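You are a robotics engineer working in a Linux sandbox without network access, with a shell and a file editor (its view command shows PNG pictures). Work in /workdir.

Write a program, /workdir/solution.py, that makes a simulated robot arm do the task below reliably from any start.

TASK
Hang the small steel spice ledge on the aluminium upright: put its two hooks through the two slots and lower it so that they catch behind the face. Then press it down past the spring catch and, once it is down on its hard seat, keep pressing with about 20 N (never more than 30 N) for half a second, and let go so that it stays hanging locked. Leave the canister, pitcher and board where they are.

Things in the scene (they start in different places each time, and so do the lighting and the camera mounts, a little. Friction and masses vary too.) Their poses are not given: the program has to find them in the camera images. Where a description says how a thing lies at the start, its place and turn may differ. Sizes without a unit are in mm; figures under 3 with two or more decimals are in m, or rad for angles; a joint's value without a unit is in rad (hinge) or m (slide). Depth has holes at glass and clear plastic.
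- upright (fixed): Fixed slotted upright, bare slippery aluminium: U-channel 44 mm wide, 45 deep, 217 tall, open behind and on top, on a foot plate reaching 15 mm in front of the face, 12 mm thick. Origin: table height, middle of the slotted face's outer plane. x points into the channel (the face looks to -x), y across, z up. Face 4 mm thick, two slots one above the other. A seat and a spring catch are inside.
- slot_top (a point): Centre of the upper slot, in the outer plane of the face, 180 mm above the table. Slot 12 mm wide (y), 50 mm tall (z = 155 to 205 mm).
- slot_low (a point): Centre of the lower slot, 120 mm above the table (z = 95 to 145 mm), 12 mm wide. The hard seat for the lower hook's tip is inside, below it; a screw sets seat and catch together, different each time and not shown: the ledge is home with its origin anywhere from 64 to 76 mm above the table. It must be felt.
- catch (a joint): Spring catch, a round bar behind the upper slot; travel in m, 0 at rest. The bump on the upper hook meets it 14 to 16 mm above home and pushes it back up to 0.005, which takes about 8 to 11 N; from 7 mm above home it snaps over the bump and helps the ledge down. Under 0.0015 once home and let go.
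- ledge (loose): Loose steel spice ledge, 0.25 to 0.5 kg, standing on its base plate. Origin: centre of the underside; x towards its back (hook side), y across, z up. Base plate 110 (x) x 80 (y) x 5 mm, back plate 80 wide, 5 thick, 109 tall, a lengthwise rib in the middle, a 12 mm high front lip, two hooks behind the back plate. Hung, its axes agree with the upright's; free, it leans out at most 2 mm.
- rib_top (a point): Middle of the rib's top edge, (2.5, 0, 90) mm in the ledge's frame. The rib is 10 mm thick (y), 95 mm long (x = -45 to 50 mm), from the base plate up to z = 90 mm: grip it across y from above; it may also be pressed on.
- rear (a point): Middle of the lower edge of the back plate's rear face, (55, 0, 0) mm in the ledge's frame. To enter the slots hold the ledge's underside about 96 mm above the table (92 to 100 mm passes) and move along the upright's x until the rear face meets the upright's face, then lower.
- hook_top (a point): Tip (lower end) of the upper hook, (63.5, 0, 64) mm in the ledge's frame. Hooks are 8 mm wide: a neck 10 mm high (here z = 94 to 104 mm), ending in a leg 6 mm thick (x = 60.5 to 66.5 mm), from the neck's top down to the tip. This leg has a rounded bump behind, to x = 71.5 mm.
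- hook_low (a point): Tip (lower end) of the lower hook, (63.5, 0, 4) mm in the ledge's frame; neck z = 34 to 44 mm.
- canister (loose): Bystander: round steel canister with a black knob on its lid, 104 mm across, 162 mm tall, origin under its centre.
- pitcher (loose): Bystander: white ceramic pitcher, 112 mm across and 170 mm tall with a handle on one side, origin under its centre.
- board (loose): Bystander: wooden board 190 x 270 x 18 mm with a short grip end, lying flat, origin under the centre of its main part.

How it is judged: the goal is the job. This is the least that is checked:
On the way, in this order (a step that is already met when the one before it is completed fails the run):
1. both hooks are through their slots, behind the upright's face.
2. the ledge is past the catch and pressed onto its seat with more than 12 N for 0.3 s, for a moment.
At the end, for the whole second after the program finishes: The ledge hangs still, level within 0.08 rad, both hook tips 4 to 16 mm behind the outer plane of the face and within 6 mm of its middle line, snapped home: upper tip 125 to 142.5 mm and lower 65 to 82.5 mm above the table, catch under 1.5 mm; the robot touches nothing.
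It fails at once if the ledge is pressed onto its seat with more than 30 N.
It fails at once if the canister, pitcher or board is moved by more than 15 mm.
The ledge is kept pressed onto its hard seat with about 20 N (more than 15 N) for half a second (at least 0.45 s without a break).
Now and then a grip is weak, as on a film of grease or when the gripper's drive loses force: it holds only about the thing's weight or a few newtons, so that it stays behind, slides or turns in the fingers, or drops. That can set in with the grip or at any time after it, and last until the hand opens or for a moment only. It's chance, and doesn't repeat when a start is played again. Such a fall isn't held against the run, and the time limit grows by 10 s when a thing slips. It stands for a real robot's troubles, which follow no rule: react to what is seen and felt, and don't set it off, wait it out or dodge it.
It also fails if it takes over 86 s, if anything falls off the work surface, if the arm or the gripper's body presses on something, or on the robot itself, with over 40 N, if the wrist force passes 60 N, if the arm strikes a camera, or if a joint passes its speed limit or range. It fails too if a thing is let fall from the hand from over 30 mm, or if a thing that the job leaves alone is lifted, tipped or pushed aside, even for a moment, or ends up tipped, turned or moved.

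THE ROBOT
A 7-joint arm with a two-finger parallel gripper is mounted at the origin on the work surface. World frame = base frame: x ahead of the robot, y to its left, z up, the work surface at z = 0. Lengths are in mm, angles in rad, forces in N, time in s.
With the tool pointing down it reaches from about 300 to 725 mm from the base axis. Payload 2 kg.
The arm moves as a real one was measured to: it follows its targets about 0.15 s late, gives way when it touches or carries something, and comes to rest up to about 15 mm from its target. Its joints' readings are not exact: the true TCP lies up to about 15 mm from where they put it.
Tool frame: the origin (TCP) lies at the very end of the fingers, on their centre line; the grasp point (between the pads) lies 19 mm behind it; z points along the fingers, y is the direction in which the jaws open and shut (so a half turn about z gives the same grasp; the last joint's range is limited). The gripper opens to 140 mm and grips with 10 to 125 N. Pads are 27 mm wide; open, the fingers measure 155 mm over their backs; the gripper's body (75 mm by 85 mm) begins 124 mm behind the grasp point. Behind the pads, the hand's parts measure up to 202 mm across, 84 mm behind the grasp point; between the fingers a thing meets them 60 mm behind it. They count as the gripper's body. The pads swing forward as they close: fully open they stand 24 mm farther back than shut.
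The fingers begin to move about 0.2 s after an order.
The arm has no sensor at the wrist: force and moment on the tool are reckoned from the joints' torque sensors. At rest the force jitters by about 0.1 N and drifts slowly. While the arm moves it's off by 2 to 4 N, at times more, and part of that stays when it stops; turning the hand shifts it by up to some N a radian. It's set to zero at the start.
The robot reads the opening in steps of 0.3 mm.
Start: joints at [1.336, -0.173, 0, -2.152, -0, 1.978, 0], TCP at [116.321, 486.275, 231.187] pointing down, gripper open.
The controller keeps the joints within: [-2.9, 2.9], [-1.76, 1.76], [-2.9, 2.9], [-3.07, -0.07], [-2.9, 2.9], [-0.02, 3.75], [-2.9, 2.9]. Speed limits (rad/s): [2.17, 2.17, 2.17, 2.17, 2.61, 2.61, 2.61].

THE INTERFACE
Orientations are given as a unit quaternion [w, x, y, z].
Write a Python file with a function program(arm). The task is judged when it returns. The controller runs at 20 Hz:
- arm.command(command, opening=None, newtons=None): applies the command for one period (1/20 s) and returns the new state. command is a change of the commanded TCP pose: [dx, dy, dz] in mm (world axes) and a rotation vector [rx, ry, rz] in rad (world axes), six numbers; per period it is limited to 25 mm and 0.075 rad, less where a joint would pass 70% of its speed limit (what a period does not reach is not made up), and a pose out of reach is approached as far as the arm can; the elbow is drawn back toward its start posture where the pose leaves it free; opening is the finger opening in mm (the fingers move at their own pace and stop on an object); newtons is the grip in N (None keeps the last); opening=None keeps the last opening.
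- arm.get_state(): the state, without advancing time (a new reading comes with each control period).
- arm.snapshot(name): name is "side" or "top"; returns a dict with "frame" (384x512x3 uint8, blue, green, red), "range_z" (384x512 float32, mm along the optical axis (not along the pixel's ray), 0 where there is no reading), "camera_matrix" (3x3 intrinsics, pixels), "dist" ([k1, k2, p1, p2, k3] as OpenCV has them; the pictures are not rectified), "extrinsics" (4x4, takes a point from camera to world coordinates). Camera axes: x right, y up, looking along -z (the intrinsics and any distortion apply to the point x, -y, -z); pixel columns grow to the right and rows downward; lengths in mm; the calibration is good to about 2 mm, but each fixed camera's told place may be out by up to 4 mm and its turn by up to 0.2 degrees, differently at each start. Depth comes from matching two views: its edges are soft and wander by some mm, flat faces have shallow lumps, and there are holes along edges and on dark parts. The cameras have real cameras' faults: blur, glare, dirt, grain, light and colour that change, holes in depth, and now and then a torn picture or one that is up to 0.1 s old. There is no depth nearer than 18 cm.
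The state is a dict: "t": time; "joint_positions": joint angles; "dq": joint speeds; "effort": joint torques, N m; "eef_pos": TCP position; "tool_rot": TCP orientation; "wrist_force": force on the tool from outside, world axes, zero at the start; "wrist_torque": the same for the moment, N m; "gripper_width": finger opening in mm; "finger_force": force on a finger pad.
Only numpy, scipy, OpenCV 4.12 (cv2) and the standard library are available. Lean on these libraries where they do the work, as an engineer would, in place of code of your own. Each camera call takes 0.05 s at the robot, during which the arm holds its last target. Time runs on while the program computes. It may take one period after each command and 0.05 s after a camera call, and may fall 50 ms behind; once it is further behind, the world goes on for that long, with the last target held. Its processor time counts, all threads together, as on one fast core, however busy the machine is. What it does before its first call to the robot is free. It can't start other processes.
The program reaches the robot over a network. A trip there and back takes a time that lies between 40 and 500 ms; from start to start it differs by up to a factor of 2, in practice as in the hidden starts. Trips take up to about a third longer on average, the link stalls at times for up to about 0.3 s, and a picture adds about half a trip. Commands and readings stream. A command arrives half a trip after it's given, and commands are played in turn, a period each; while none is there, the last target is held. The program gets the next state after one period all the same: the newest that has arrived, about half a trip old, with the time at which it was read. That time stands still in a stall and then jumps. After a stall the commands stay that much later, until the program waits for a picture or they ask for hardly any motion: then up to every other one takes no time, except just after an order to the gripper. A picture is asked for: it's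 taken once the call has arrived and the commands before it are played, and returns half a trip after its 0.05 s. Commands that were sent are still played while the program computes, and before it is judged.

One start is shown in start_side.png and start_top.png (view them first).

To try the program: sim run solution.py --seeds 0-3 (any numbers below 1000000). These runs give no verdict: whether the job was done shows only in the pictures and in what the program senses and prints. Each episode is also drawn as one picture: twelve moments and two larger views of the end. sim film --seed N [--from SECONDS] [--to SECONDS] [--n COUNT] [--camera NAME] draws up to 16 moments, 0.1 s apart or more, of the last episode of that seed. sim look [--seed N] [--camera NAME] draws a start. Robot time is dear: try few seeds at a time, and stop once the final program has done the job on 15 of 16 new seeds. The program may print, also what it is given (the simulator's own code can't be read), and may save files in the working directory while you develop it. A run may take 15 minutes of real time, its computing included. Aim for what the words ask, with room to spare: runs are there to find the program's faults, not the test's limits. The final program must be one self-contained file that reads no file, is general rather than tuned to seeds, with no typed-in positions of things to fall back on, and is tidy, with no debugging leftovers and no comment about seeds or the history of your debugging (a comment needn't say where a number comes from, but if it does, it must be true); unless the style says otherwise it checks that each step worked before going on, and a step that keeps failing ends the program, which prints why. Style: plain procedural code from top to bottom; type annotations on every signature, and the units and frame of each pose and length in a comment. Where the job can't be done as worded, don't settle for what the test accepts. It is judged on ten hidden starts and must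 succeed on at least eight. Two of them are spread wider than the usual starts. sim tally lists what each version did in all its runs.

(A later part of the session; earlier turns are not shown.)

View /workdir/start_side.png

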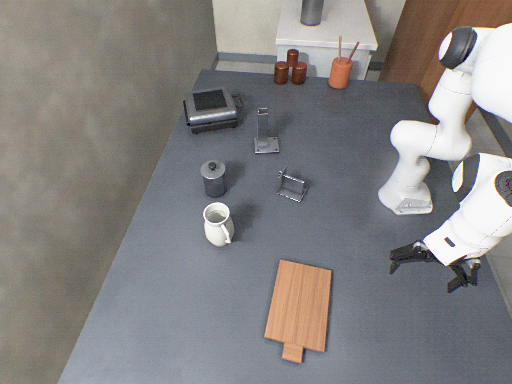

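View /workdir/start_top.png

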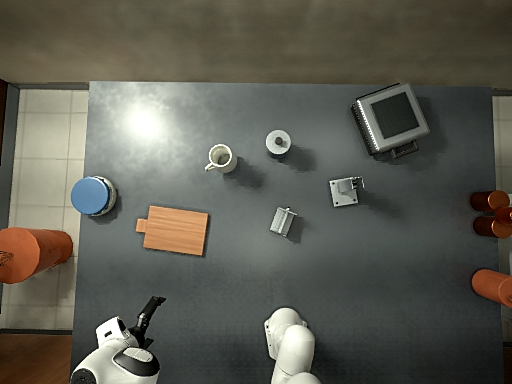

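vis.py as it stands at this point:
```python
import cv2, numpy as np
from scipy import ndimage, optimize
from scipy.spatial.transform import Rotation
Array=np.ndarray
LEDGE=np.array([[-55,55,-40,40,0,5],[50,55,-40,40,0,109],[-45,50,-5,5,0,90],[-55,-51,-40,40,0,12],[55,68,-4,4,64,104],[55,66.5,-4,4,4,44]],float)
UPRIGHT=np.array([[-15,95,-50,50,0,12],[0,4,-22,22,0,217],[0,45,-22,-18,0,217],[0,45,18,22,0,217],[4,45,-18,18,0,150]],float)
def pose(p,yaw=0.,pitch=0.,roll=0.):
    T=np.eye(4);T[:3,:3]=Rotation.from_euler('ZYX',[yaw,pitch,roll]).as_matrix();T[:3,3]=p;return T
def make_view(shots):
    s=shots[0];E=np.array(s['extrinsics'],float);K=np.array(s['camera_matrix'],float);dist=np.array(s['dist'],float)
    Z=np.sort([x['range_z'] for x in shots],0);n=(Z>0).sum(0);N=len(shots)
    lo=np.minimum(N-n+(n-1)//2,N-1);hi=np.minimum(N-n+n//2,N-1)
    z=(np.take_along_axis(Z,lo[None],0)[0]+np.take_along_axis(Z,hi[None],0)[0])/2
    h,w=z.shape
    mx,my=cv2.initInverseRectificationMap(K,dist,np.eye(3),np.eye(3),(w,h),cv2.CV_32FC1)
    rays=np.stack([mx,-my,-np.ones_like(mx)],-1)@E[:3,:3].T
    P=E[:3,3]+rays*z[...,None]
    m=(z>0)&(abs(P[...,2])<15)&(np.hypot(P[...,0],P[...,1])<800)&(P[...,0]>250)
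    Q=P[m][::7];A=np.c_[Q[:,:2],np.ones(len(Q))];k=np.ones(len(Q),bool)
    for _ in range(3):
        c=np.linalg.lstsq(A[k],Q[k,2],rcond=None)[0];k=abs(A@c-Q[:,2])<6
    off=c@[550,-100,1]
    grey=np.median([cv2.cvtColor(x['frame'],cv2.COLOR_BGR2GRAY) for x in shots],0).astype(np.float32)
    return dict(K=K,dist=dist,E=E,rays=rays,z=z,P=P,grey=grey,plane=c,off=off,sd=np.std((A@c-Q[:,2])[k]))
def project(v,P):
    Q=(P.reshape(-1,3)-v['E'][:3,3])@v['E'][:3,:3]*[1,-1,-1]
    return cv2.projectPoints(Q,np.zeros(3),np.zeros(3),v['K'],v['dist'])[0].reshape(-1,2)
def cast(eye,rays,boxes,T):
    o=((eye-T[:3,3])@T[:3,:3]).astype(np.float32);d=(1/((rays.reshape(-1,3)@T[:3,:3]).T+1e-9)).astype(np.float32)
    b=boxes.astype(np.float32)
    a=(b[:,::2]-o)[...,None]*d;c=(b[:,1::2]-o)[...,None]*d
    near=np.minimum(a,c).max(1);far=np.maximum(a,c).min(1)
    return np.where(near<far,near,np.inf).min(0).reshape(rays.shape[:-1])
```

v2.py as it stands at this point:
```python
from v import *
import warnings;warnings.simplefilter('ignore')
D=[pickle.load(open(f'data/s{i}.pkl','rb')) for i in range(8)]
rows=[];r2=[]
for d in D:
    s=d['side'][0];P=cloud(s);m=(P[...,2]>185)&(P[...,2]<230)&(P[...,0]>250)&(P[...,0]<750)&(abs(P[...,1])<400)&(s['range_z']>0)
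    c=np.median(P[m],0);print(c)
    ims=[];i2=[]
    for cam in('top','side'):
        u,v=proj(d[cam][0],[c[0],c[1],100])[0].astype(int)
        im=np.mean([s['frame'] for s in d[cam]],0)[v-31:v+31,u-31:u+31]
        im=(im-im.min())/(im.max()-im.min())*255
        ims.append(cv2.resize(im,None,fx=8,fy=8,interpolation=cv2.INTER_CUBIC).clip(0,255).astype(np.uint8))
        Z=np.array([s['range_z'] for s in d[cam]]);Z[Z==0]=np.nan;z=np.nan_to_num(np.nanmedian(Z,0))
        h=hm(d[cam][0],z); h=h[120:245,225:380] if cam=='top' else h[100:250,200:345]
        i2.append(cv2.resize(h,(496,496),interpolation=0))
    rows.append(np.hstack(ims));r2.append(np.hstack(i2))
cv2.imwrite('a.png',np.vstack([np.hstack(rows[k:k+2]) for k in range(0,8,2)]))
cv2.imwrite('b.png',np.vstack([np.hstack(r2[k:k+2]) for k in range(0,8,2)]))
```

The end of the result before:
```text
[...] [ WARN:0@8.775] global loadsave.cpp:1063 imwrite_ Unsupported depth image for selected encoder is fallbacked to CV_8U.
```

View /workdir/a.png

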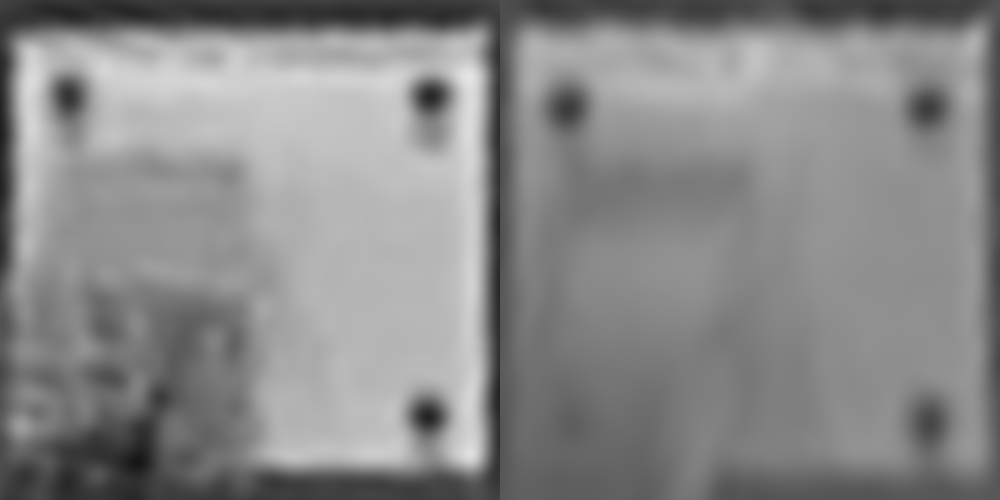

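```bash
cd /workdir; python3 - <<'E'
s=open('vis.py').read()
s=s.replace("[-15,95,-50,50,0,12]","[-15,105,-55,55,0,12]").replace("    grey=np.median","    E[2,3]-=off;P[...,2]-=off\n    grey=np.median")
s+='''
def corners(boxes):
    return np.array([[x,y,z] for b in boxes for x in b[:2] for y in b[2:4] for z in b[4:]])
def window(v,boxes,T,pad=7):
    uv=project(v,corners(boxes)@T[:3,:3].T+T[:3,3]);lo=np.maximum(uv.min(0).astype(int)-pad,0);hi=uv.max(0).astype(int)+pad+1
    w=np.s_[lo[1]:hi[1],lo[0]:hi[0]];r=cv2.resize(v['rays'][w],None,fx=2,fy=2);eye=v['E'][:3,3]
    return dict(eye=eye,rays=r,z=v['z'][w],table=(-eye[2]/r[...,2]).astype(np.float32))
SIG=1.
def render(w,boxes,T):
    z=np.minimum(cast(w['eye'],w['rays'],boxes,T),w['table'])
    return cv2.resize(cv2.GaussianBlur(z,(0,0),2*SIG),None,fx=.5,fy=.5,interpolation=cv2.INTER_AREA)
def resid(ws,boxes,T):
    return np.concatenate([(render(w,boxes,T)-w['z'])[w['z']>0] for w in ws]).astype(float)
def fit(vs,boxes,p0):
    ws=[window(v,boxes,pose([p0[0],p0[1],0],p0[2])) for v in vs]
    f=lambda p:resid(ws,boxes,pose([p[0],p[1],0],p[2]/50))
    J=lambda p:np.stack([(f(p+e)-f(p-e))/3 for e in 1.5*np.eye(3)],1)
    r=optimize.least_squares(f,np.array(p0)*[1,1,50],J,loss='soft_l1',f_scale=8,max_nfev=15,xtol=1e-4)
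    return r.x/[1,1,50],r.cost/len(r.fun),ws
'''
open('vis.py','w').write(s)
E
cat > v4.py <<'E'
import vis
from vis import *
import pickle,time
D=[pickle.load(open(f'data/s{i}.pkl','rb')) for i in range(8)]
rows=[]
for d in D:
    vs=[make_view(d[c]) for c in('top','side')];v=vs[0];P=v['P']
    m=(v['z']>0)&(P[...,2]>35);lab,n=ndimage.label(ndimage.binary_dilation(m,iterations=2))
    for i in range(1,n+1):
        Q=P[(lab==i)&m]
        if len(Q)<25 or not 250<np.hypot(*Q.mean(0)[:2])<900:continue
        h=np.percentile(Q[:,2],95);ext=np.ptp(Q[:,:2],axis=0).max()
        if ext<200:print(len(Q),Q.mean(0).round(),h.round(),ext.round(),end=' | ')
        if h<125 and ext<160:c=Q.mean(0)
    print()
    ws=[window(v,LEDGE,pose([c[0],c[1],0]),14) for v in vs]
    P0=[(c[0]-28*np.cos(a),c[1]-28*np.sin(a),a) for a in np.arange(24)*np.pi/12]
    p0=min(P0,key=lambda p:np.abs(resid(ws,LEDGE,pose([p[0],p[1],0],p[2]))).mean())
    for vis.SIG in(.5,.7,1.3,.9):
      t=time.time()
      o=[fit(u,LEDGE,p0) for u in([vs[0]],[vs[1]],vs)]
      print('   ',vis.SIG,*[f'{(p*[1,1,57.3]).round(1)} {c:.0f}' for p,c,_ in o],round(time.time()-t,2))
    row=[]
    for p,c,ws in o[:2]:
        w=ws[0];r=render(w,LEDGE,pose([p[0],p[1],0],p[2]));tb=cv2.resize(w['table'],None,fx=.5,fy=.5)
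        for im in((tb-w['z'])*1.5+20,(tb-r)*1.5+20,(r-w['z'])*3+128): row.append(cv2.resize(cv2.applyColorMap(im.clip(0,255).astype(np.uint8),cv2.COLORMAP_TURBO),(200,200),interpolation=0))
    rows.append(np.vstack(row))
cv2.imwrite('a.png',np.hstack(rows))
E
python3 v4.py
```

View /workdir/a.png

```text
608 [810.  20. 120.] 155.0 130.0 | 555 [659. 334. 104.] 157.0 137.0 | 346 [ 563. -255.  137.] 197.0 120.0 | 126 [535.  51.  65.] 84.0 108.0 | 868 [ 213. -833.  106.] 150.0 137.0 | 
    0.5 [542.4  74.7 250.8] 8 [535.9  73.5 251.7] 7 [538.1  74.4 251. ] 14 0.67
    0.7 [542.5  74.5 250.3] 5 [535.9  73.7 251.7] 6 [537.9  74.3 250.9] 12 0.58
    1.3 [542.4  74.6 251.1] 9 [535.8  73.8 251.6] 9 [537.8  74.3 250.8] 13 0.73
    0.9 [542.4  74.4 250.4] 5 [535.9  73.8 251.8] 6 [537.7  74.5 251. ] 12 0.66
567 [769.  63. 122.] 155.0 135.0 | 532 [724. 310. 107.] 158.0 139.0 | 207 [515. -92. 130.] 187.0 94.0 | 116 [477.  81.  66.] 90.0 105.0 | 877 [ 209. -832.  107.] 147.0 129.0 | 
    0.5 [499.4  97.9 217.8] 7 [501.1  87.3 218.5] 14 [501.2  92.4 217.7] 22 0.7
    0.7 [499.4  97.9 217.8] 5 [501.2  87.4 218.3] 13 [501.1  92.4 217.8] 20 0.58
    1.3 [499.5  98.  218. ] 9 [501.1  87.4 218.5] 15 [501.4  91.5 217.8] 19 0.79
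    0.9 [499.5  98.1 218.1] 5 [501.1  87.4 218.3] 13 [501.3  92.  217.8] 19 0.68
595 [827.  19. 120.] 157.0 134.0 | 524 [699. 335. 104.] 157.0 145.0 | 310 [ 617. -173.  135.] 197.0 103.0 | 118 [476. 183.  65.] 84.0 102.0 | 1137 [ 212. -854.  120.] 163.0 183.0 | 
    0.5 [485.2 198.4 240.1] 8 [485.9 203.9 240.6] 6 [485.9 201.9 240.6] 9 0.83
    0.7 [485.2 198.4 240.1] 6 [485.9 204.  240.8] 5 [485.9 202.  240.7] 8 0.66
    1.3 [485.5 198.4 239.8] 8 [485.9 204.2 240.6] 7 [485.8 202.  240.6] 9 0.8
    0.9 [485.3 198.4 240.2] 6 [485.9 204.1 240.6] 5 [485.9 202.1 240.6] 8 0.82
571 [746.   1. 122.] 156.0 126.0 | 520 [674. 354. 104.] 156.0 151.0 | 341 [ 620. -215.  135.] 196.0 113.0 | 134 [546.  29.  66.] 87.0 117.0 | 858 [ 210. -839.  106.] 152.0 131.0 | 
    0.5 [541.2  60.6 278.2] 14 [540.4  62.1 275.8] 14 [540.5  61.2 276.7] 14 0.74
    0.7 [541.2  60.5 278.1] 12 [540.   63.1 276. ] 12 [540.6  61.4 276.6] 12 0.61
    1.3 [542.   60.9 277.2] 13 [540.3  62.9 276.1] 14 [540.7  61.6 276.6] 14 0.63
    0.9 [541.4  60.6 278. ] 11 [540.2  63.5 275.2] 12 [540.7  61.3 276.5] 11 0.45
555 [805.  35. 120.] 149.0 119.0 | 547 [673. 354. 103.] 157.0 153.0 | 337 [ 566. -254.  136.] 197.0 120.0 | 116 [443. 167.  63.] 82.0 114.0 | 827 [ 206. -834.  105.] 152.0 141.0 | 
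    0.5 [448.2 184.5 251.1] 8 [451.4 182.6 251.1] 7 [450.3 183.6 251.5] 10 0.55
    0.7 [448.1 184.5 251.2] 6 [451.3 182.4 251. ] 6 [450.2 183.1 251.4] 9 0.53
    1.3 [448.2 184.6 251.1] 9 [451.3 182.6 251.1] 8 [450.5 183.7 251.2] 10 1.15
    0.9 [448.1 184.5 251.2] 6 [451.3 182.5 251.1] 6 [450.4 183.3 251.3] 8 0.65
590 [783.  10. 121.] 154.0 126.0 | 570 [726. 346. 105.] 155.0 166.0 | 346 [ 639. -204.  137.] 197.0 115.0 | 119 [551.  24.  64.] 85.0 102.0 | 992 [ 205. -842.  112.] 153.0 135.0 | 
    0.5 [567.1   8.9 137.8] 8 [568.7  12.2 138. ] 11 [567.7  10.7 138. ] 11 0.51
    0.7 [567.1   9.  137.9] 6 [568.8  12.2 137.8] 10 [568.   10.2 137.7] 10 0.53
    1.3 [567.    9.1 137.6] 9 [568.6  13.1 138. ] 13 [568.   10.8 137.7] 12 0.67
    0.9 [567.    9.  137.6] 6 [568.7  12.4 138. ] 10 [567.9  10.4 137.9] 10 0.79
598 [762.  24. 122.] 153.0 130.0 | 547 [693. 372. 104.] 155.0 139.0 | 285 [ 532. -198.  133.] 198.0 103.0 | 116 [505. 133.  60.] 80.0 104.0 | 1016 [ 211. -844.  114.] 155.0 146.0 | 
    0.5 [488.6 143.7 325.8] 8 [489.6 147.7 324.9] 8 [489.4 145.4 324.9] 10 0.75
    0.7 [488.9 143.6 325.6] 6 [489.6 147.8 324.9] 7 [489.4 145.5 325. ] 8 0.65
    1.3 [488.7 143.6 326. ] 9 [489.7 147.9 325.4] 8 [489.5 146.  325.3] 10 1.2
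    0.9 [488.8 143.8 325.8] 6 [489.6 147.8 325.2] 6 [489.5 145.6 325. ] 8 0.9
576 [763.  36. 123.] 157.0 128.0 | 604 [711. 333. 103.] 156.0 149.0 | 117 [511. 149.  60.] 83.0 121.0 | 226 [462. -69. 126.] 187.0 83.0 | 706 [ 212. -836.   94.] 147.0 136.0 | 
    0.5 [514.9 171.9 261.2] 9 [518.9 174.2 261.8] 8 [517.7 173.9 262. ] 12 0.53
    0.7 [514.6 171.6 261.5] 7 [518.8 174.4 261.9] 7 [517.4 173.4 261.8] 10 0.59
    1.3 [514.9 171.4 261.2] 10 [519.2 174.9 261.6] 9 [517.7 173.9 262.1] 12 0.94
    0.9 [514.7 171.3 261.2] 7 [518.4 174.4 262.4] 6 [517.5 173.5 261.9] 10 0.8
```

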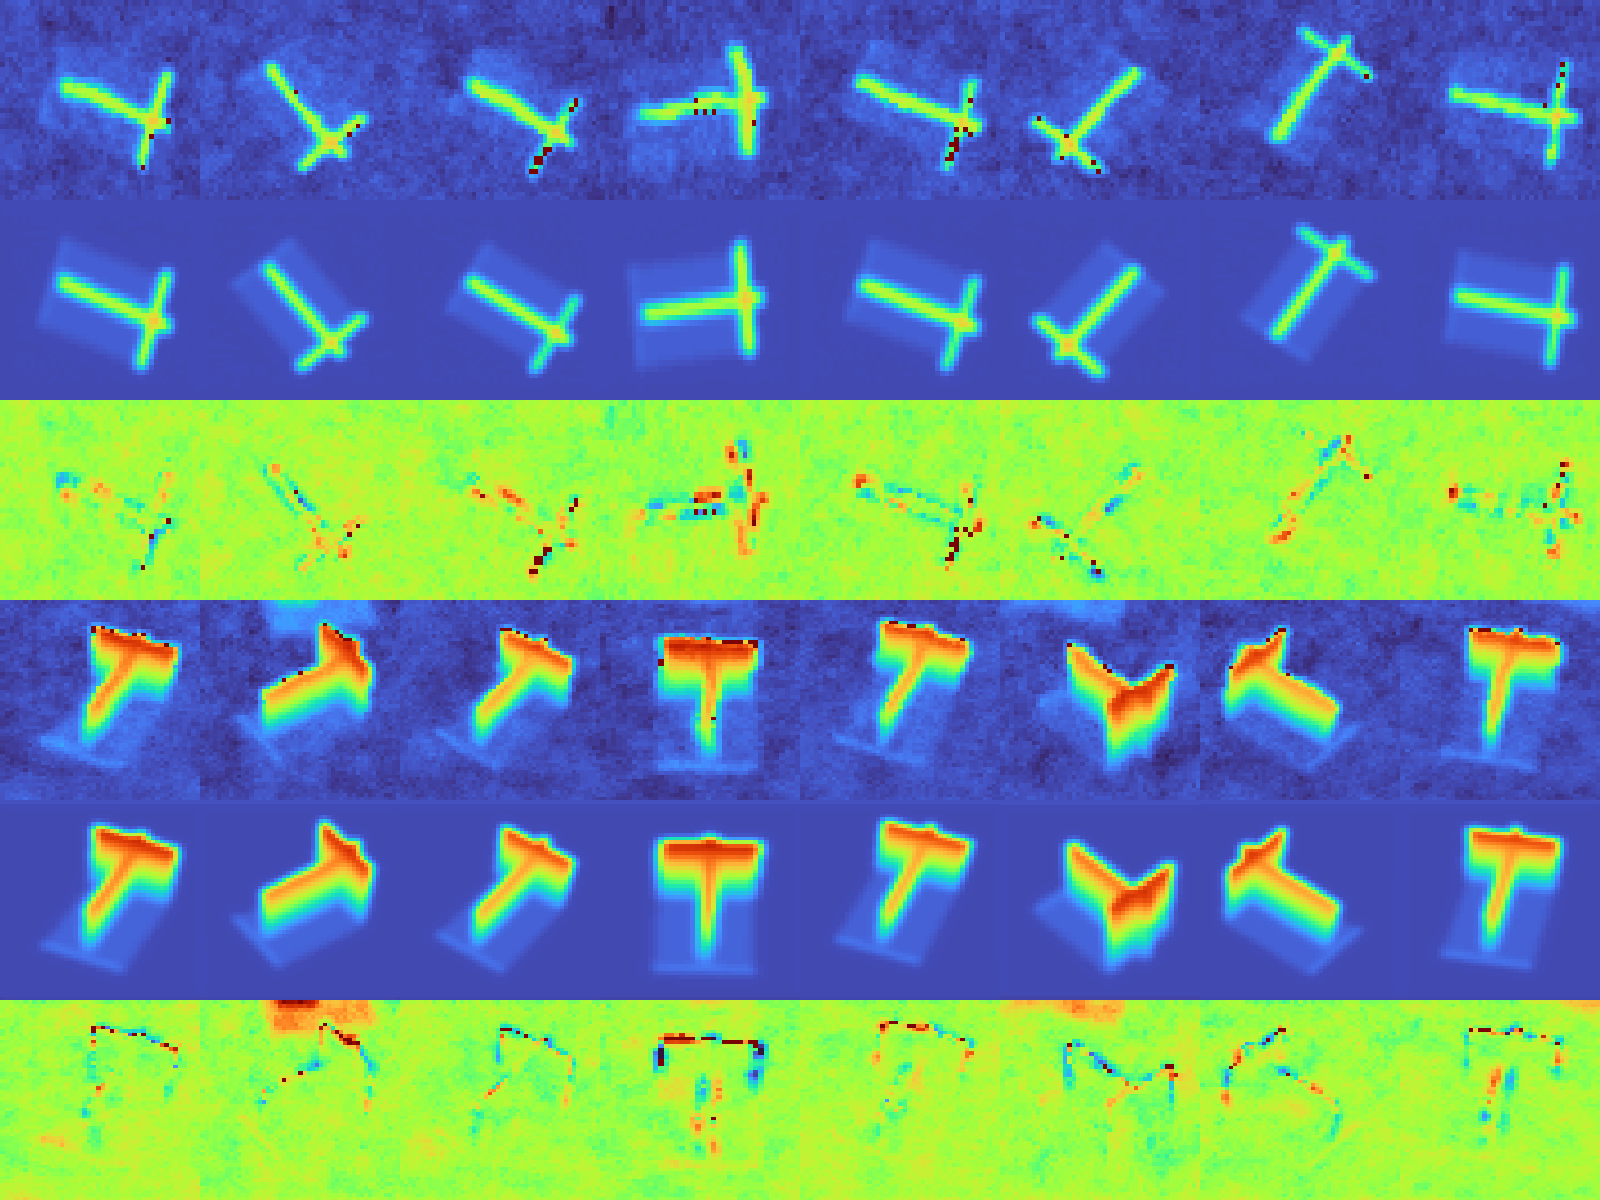

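```bash
cd /workdir; cat > p1.py <<'E'
"""Hang the spice ledge on the slotted upright and press it home.

Lengths are in mm, angles in rad, forces in N, times in s. A pose is a 4x4 matrix that takes
points from a thing's own frame to the world (robot base) frame, unless a comment names another.
"""
from typing import Any, Callable

import cv2
import numpy as np
from scipy import ndimage, optimize
from scipy.spatial.transform import Rotation

Array = np.ndarray
Record = dict[str, Any]

# Shapes as boxes (x0, x1, y0, y1, z0, z1), mm, each in the thing's own frame.
LEDGE = np.array([[-55, 55, -40, 40, 0, 5], [50, 55, -40, 40, 0, 109], [-45, 50, -5, 5, 0, 90],
                  [-55, -51, -40, 40, 0, 15], [55, 68, -4, 4, 64, 104], [55, 66.5, -4, 4, 4, 44]])
UPRIGHT = np.array([[-15., 105, -55, 55, 0, 12], [0, 4, -22, 22, 0, 217], [0, 45, -22, -18, 0, 217],
                    [0, 45, 18, 22, 0, 217], [15, 45, -18, 18, 0, 160]])
BOLTS = np.array([[0., -40, 13], [0, 40, 13], [90, -40, 13], [90, 40, 13]])  # mm, upright frame
DEPTH_BLUR = 0.85  # pixels


class StepFailed(Exception):
    """A step did not work; the message says why."""


# ---------------------------------------------------------------- geometry

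def pose(place: Any, yaw: float = 0.0, pitch: float = 0.0, roll: float = 0.0) -> Array:
    """Pose from a place (mm) and turns (rad), all in the parent frame."""
    result = np.eye(4)
    result[:3, :3] = Rotation.from_euler("ZYX", [yaw, pitch, roll]).as_matrix()
    result[:3, 3] = place
    return result


def apply(frame: Array, points: Any) -> Array:
    """Take points (mm) from a pose's own frame to its parent frame."""
    return np.asarray(points) @ frame[:3, :3].T + frame[:3, 3]


def yaw_of(frame: Array) -> float:
    """Heading (rad) of a pose's x axis in its parent frame."""
    return float(np.arctan2(frame[1, 0], frame[0, 0]))


def wrap(angle: float) -> float:
    """The same angle (rad) between -pi and pi."""
    return (angle + np.pi) % (2 * np.pi) - np.pi


def corners(boxes: Array) -> Array:
    """All corners of a shape, mm in its own frame."""
    return np.array([[x, y, z] for b in boxes for x in b[:2] for y in b[2:4] for z in b[4:]])


# ---------------------------------------------------------------- seeing

def make_view(shots: list[Record]) -> Record:
    """Merge pictures of one camera. Its pose, rays and points are in the world frame, mm."""
    camera = np.array(shots[0]["extrinsics"], float)
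    matrix, dist = np.array(shots[0]["camera_matrix"], float), np.array(shots[0]["dist"], float)
    depths = np.sort([shot["range_z"] for shot in shots], axis=0)[::-1]
    count = (depths > 0).sum(axis=0)
    middle = np.stack([np.maximum(count - 1, 0) // 2, count // 2])
    depth = np.take_along_axis(depths, middle, axis=0).mean(axis=0)  # median without the holes
    grey = np.median([cv2.cvtColor(shot["frame"], cv2.COLOR_BGR2GRAY) for shot in shots], axis=0)
    u, v = cv2.initInverseRectificationMap(matrix, dist, np.eye(3), np.eye(3), depth.shape[::-1], cv2.CV_32FC1)
    rays = np.stack([u, -v, -np.ones_like(u)], axis=-1) @ camera[:3, :3].T
    points = camera[:3, 3] + rays * depth[..., None]
    # The table ahead of the robot is at z = 0, which corrects the camera's told height.
    table = (depth > 0) & (np.abs(points - [550, 0, 0]) < [250, 350, 15]).all(axis=-1)
    if not table.any():
        raise StepFailed("a camera does not see the table")
    error = np.median(points[table, 2])
    camera[2, 3] -= error
    points[..., 2] -= error
    return {"camera": camera, "matrix": matrix, "dist": dist, "rays": rays, "depth": depth,
            "points": points, "shade": np.log(grey + 10)}


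def project(view: Record, points: Array) -> Array:
    """Pixels (column, row) of points given in mm, world frame."""
    local = apply(np.linalg.inv(view["camera"]), points) * [1, -1, -1]
    return cv2.projectPoints(local, np.zeros(3), np.zeros(3), view["matrix"], view["dist"])[0].reshape(-1, 2)


def cast(eye: Array, rays: Array, boxes: Array, frame: Array) -> Array:
    """How many ray lengths from the eye (mm, world frame) a shape is met; inf where it is missed."""
    origin = (eye - frame[:3, 3]) @ frame[:3, :3]
    slope = (1 / (frame[:3, :3].T @ rays.reshape(-1, 3).T + 1e-9)).astype(np.float32)
    low = (boxes[:, ::2] - origin).astype(np.float32)[..., None] * slope
    high = (boxes[:, 1::2] - origin).astype(np.float32)[..., None] * slope
    near, far = np.minimum(low, high).max(axis=1), np.maximum(low, high).min(axis=1)
    return np.where(near < far, near, np.inf).min(axis=0).reshape(rays.shape[:-1])


def cut_window(view: Record, boxes: Array, frame: Array, margin: int = 6) -> Record:
    """The part of a view around a shape at a world pose, with rays at twice the resolution."""
    pixels = project(view, apply(frame, corners(boxes))).astype(int)
    size = np.array(view["depth"].shape[::-1])
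    low = np.clip(pixels.min(axis=0) - margin, 0, size - 4)
    high = np.clip(pixels.max(axis=0) + margin + 1, low + 4, size)
    part = np.s_[low[1]:high[1], low[0]:high[0]]
    eye, rays = view["camera"][:3, 3], cv2.resize(view["rays"][part], None, fx=2, fy=2)
    return {"eye": eye, "rays": rays, "depth": view["depth"][part], "valid": view["depth"][part] > 0,
            "behind": (-eye[2] / rays[..., 2]).astype(np.float32)}


def depth_misfit(windows: list[Record], boxes: Array, frame: Array) -> Array:
    """Drawn minus measured depth (mm) of each pixel, for a shape at a world pose."""
    misfits = []
    for window in windows:
        drawn = np.minimum(cast(window["eye"], window["rays"], boxes, frame), window["behind"])
        drawn = cv2.GaussianBlur(drawn, (0, 0), 2 * DEPTH_BLUR)
        drawn = cv2.resize(drawn, None, fx=0.5, fy=0.5, interpolation=cv2.INTER_AREA)
        misfits.append((drawn - window["depth"])[window["valid"]])
    return np.concatenate(misfits).astype(float)


def depth_cost(windows: list[Record], boxes: Array, frame: Array) -> float:
    """Summed misfit (mm), capped for each pixel, of a shape at a world pose."""
    return float(np.minimum(np.abs(depth_misfit(windows, boxes, frame)), 40).sum())


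def fit_depth(windows: list[Record], boxes: Array, shifted: Callable[[Array], Array], count: int) -> Array:
    """World pose that fits the depth best. shifted makes a pose of count numbers, each about a mm."""
    def misfit(shift: Array) -> Array:
        return depth_misfit(windows, boxes, shifted(shift))

    def slopes(shift: Array) -> Array:
        return np.stack([(misfit(shift + step) - misfit(shift - step)) / 3 for step in 1.5 * np.eye(count)], axis=1)

    return shifted(optimize.least_squares(misfit, np.zeros(count), slopes, loss="cauchy", f_scale=12,
                                          x_scale=8.0, xtol=1e-2, ftol=1e-3, max_nfev=15).x)


def fit_standing(windows: list[Record], boxes: Array, guess: Array) -> Array:
    """Refine the place and heading of a shape on the table; world poses."""
    return fit_depth(windows, boxes, lambda s: guess @ pose([s[0], s[1], 0], s[2] / 50), 3)


def find_blobs(top: Record, lowest: float, highest: float) -> list[Array]:
    """Points (mm, world frame) of each small thing near the robot whose height (mm) is in a range."""
    raised = (top["depth"] > 0) & (top["points"][..., 2] > 35)
    labels, _ = ndimage.label(ndimage.binary_closing(raised, np.ones((3, 3))), np.ones((3, 3)))
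    blobs = []
    for label, part in enumerate(ndimage.find_objects(labels), 1):
        points = top["points"][part][(labels[part] == label) & raised[part]]
        if (len(points) > 25 and np.ptp(points[:, :2], axis=0).max() < 180
                and 250 < np.hypot(*points.mean(axis=0)[:2]) < 850
                and lowest < np.percentile(points[:, 2], 95) < highest):
            blobs.append(points)
    return blobs


def explained(windows: list[Record], boxes: Array, frame: Array) -> float:
    """Share of the pixels covered by a shape at a world pose whose depth agrees with it."""
    misfit = depth_misfit(windows, boxes, frame)
    relief = depth_misfit(windows, boxes, pose([0, 0, -1000])) - misfit
    covered = relief > 30
    return float(np.sum(np.abs(misfit[covered]) < 10 + 0.15 * relief[covered]) / max(covered.sum(), 30))


def find_standing(views: list[Record], boxes: Array, blobs: list[Array], centre: float) -> tuple[float, Array]:
    """Best match of a shape to one of the blobs: its quality (0 to 1) and world pose.

    centre is the x (mm, the shape's frame) of the middle of its raised parts.
    """
    best = (0.0, np.eye(4))
    for points in blobs:
        middle = [*points.mean(axis=0)[:2], 0]  # mm, world frame
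        windows = [cut_window(view, np.array([[-70, 70, -70, 70, 0, boxes.max()]]), pose(middle), 3) for view in views]
        guesses = [pose(middle, yaw) @ pose([-centre, 0, 0]) for yaw in np.arange(20) * np.pi / 10]
        guess = min(guesses, key=lambda frame: depth_cost(windows, boxes, frame))
        windows = [cut_window(view, boxes, guess) for view in views]
        found = fit_standing(windows, boxes, guess)
        best = max(best, (explained(windows, boxes, found), found), key=lambda match: match[0])
    return best


def fit_foot_plate(view: Record, guess: Array) -> tuple[float, Array]:
    """Refine the upright's world pose on its bright plate and dark bolts; also gives their contrast."""
    # Pairs of a point that should be bright and one that should be dark, mm in the upright's frame.
    pairs = [([x, 52 * side, 12], [x, 58 * side, 12]) for x in np.linspace(-10, 100, 20) for side in (-1, 1)]
    pairs += [([45 + 57 * side, y, 12], [45 + 63 * side, y, 12]) for y in np.linspace(-50, 50, 20) for side in (-1, 1)]
    pairs += [(bolt + [8 * np.cos(a), 8 * np.sin(a), 0], bolt) for bolt in BOLTS for a in np.arange(12) * np.pi / 6]
    eye = view["camera"][:3, 3]
    column = np.array([[-6., 51, -28, 28, 14, 223]])
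    hidden = np.isfinite(cast(eye, apply(guess, pairs) - eye, column, guess)).any(axis=1)
    probes = np.array(pairs)[~hidden].reshape(-1, 3)

    def shifted(shift: Array) -> Array:
        return guess @ pose([45 + shift[0], shift[1], 0], shift[2] / 60) @ pose([-45, 0, 0])

    def dullness(shift: Array) -> float:
        pixels = project(view, apply(shifted(shift), probes))
        shade = ndimage.map_coordinates(view["shade"], pixels.T[::-1], order=1)
        return float(np.mean(shade[1::2] - shade[::2]))

    start = optimize.brute(dullness, [(-6, 6)] * 3, Ns=5, finish=None)
    simplex = start + 1.5 * np.vstack([np.zeros(3), np.eye(3)])
    best = optimize.minimize(dullness, start, method="Nelder-Mead",
                             options={"initial_simplex": simplex, "xatol": 0.1, "fatol": 1e-3})
    return -best.fun, shifted(best.x)


def find_upright(views: list[Record]) -> list[Array]:
    """The upright's world pose as each camera sees it, with a common heading."""
    quality, rough = find_standing(views, UPRIGHT, find_blobs(views[0], 172, 230), 22)
    if quality < 0.5:
        raise StepFailed("the upright is not seen")
    # The column is nearly square: the plate tells which of its four sides is the face.
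    turns = [rough @ pose([22, 0, 0], yaw) @ pose([-22, 0, 0]) for yaw in np.arange(4) * np.pi / 2]
    from_top = max((fit_foot_plate(views[0], turn) for turn in turns), key=lambda fit: fit[0])
    windows = [cut_window(views[1], UPRIGHT, from_top[1])]
    from_side = fit_foot_plate(views[1], fit_depth(windows, UPRIGHT, lambda s: from_top[1] @ pose([*s, 0]), 2))
    difference = wrap(yaw_of(from_side[1]) - yaw_of(from_top[1]))
    print('UP',round(quality,2),[(round(c,2),T[:2,3].round(1),round(yaw_of(T)*57.3,1)) for c,T in((0,rough),from_top,from_side)]) #DBG
    if from_top[0] < 0.1 or abs(difference) > 0.08:
        raise StepFailed("the cameras do not agree on the upright's foot plate")
    yaw = yaw_of(from_top[1]) + 0.35 * difference
    return [pose(fit[1][:3, 3], yaw) for fit in (from_top, from_side)]


def find_ledge(views: list[Record]) -> Array:
    """World pose of the ledge standing on the table."""
    quality, ledge = find_standing(views, LEDGE, find_blobs(views[0], 55, 125), 28)
    print('LEDGE',round(quality,2),ledge[:2,3].round(1),round(yaw_of(ledge)*57.3,1)) #DBG
    if quality < 0.55:
        raise StepFailed("the ledge is not seen standing on the table")
    return ledge

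E
cat > v5.py <<'E'
from p1 import *
import pickle,time
for i in range(8):
    d=pickle.load(open(f'data/s{i}.pkl','rb'));t=time.process_time()
    vs=[make_view(d[c][:3]) for c in('top','side')];t1=time.process_time();find_upright(vs);t2=time.process_time();find_ledge(vs);print(t1-t,t2-t1,time.process_time()-t2)
E
OPENBLAS_NUM_THREADS=1 python3 v5.py
```

```text
UP 0.82 [(0, array([ 581.4, -257.1]), 162.4), (np.float64(1.6), array([ 584.1, -255.7]), 162.8), (np.float64(0.58), array([ 578.1, -256.9]), 162.4)]
LEDGE 0.8 [537.2  74.6] -108.7
0.11893893999999999 0.13265862 0.03421615
UP 0.8 [(0, array([535.9, -86.6]), -163.0), (np.float64(1.45), array([535.3, -85.3]), -164.8), (np.float64(0.53), array([535.6, -92.5]), -164.4)]
LEDGE 0.79 [501.7  90.8] -141.7
0.11552828000000004 0.11982342999999995 0.03728989999999999
UP 0.85 [(0, array([ 639.4, -174.8]), 166.8), (np.float64(1.74), array([ 638.3, -176.2]), 165.2), (np.float64(0.53), array([ 641.1, -168.3]), 165.3)]
LEDGE 0.89 [485.5 202. ] -119.6
0.10159364000000004 0.12174079000000004 0.0309644899999999
UP 0.89 [(0, array([ 641.3, -210.2]), -178.7), (np.float64(1.37), array([ 641.6, -210.8]), -177.8), (np.float64(0.41), array([ 640.8, -206.8]), -177.5)]
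LEDGE 0.89 [540.6  61.3] -83.2
0.09914182999999999 0.12068589000000007 0.023772620000000133
UP 0.86 [(0, array([ 589. , -259.1]), 161.1), (np.float64(1.8), array([ 586.2, -256.3]), 164.9), (np.float64(0.5), array([ 591.5, -256.2]), 164.9)]
LEDGE 0.87 [450.3 183.8] -108.5
0.09875402999999983 0.12280172 0.02831643000000006
UP 0.89 [(0, array([ 660.8, -204.3]), 168.1), (np.float64(1.58), array([ 657.4, -203.4]), 171.5), (np.float64(0.54), array([ 660.6, -198.3]), 172.6)]
LEDGE 0.87 [568.   10.4] 138.5
0.10057114999999994 0.10803275000000001 0.02923545999999999
UP 0.88 [(0, array([ 556.6, -197.3]), 174.4), (np.float64(1.75), array([ 556.9, -198.6]), 175.3), (np.float64(0.68), array([ 556.6, -197.2]), 174.0)]
LEDGE 0.88 [489.6 145.7] -35.4
0.10136971999999989 0.11370782999999984 0.03031088000000004
UP 0.84 [(0, array([486.8, -69. ]), 169.5), (np.float64(1.67), array([484.9, -69.5]), 170.6), (np.float64(0.57), array([487. , -67.5]), 170.2)]
LEDGE 0.81 [517.6 173.7] -98.3
0.09627848000000006 0.13086136999999987 0.028577659999999838
```

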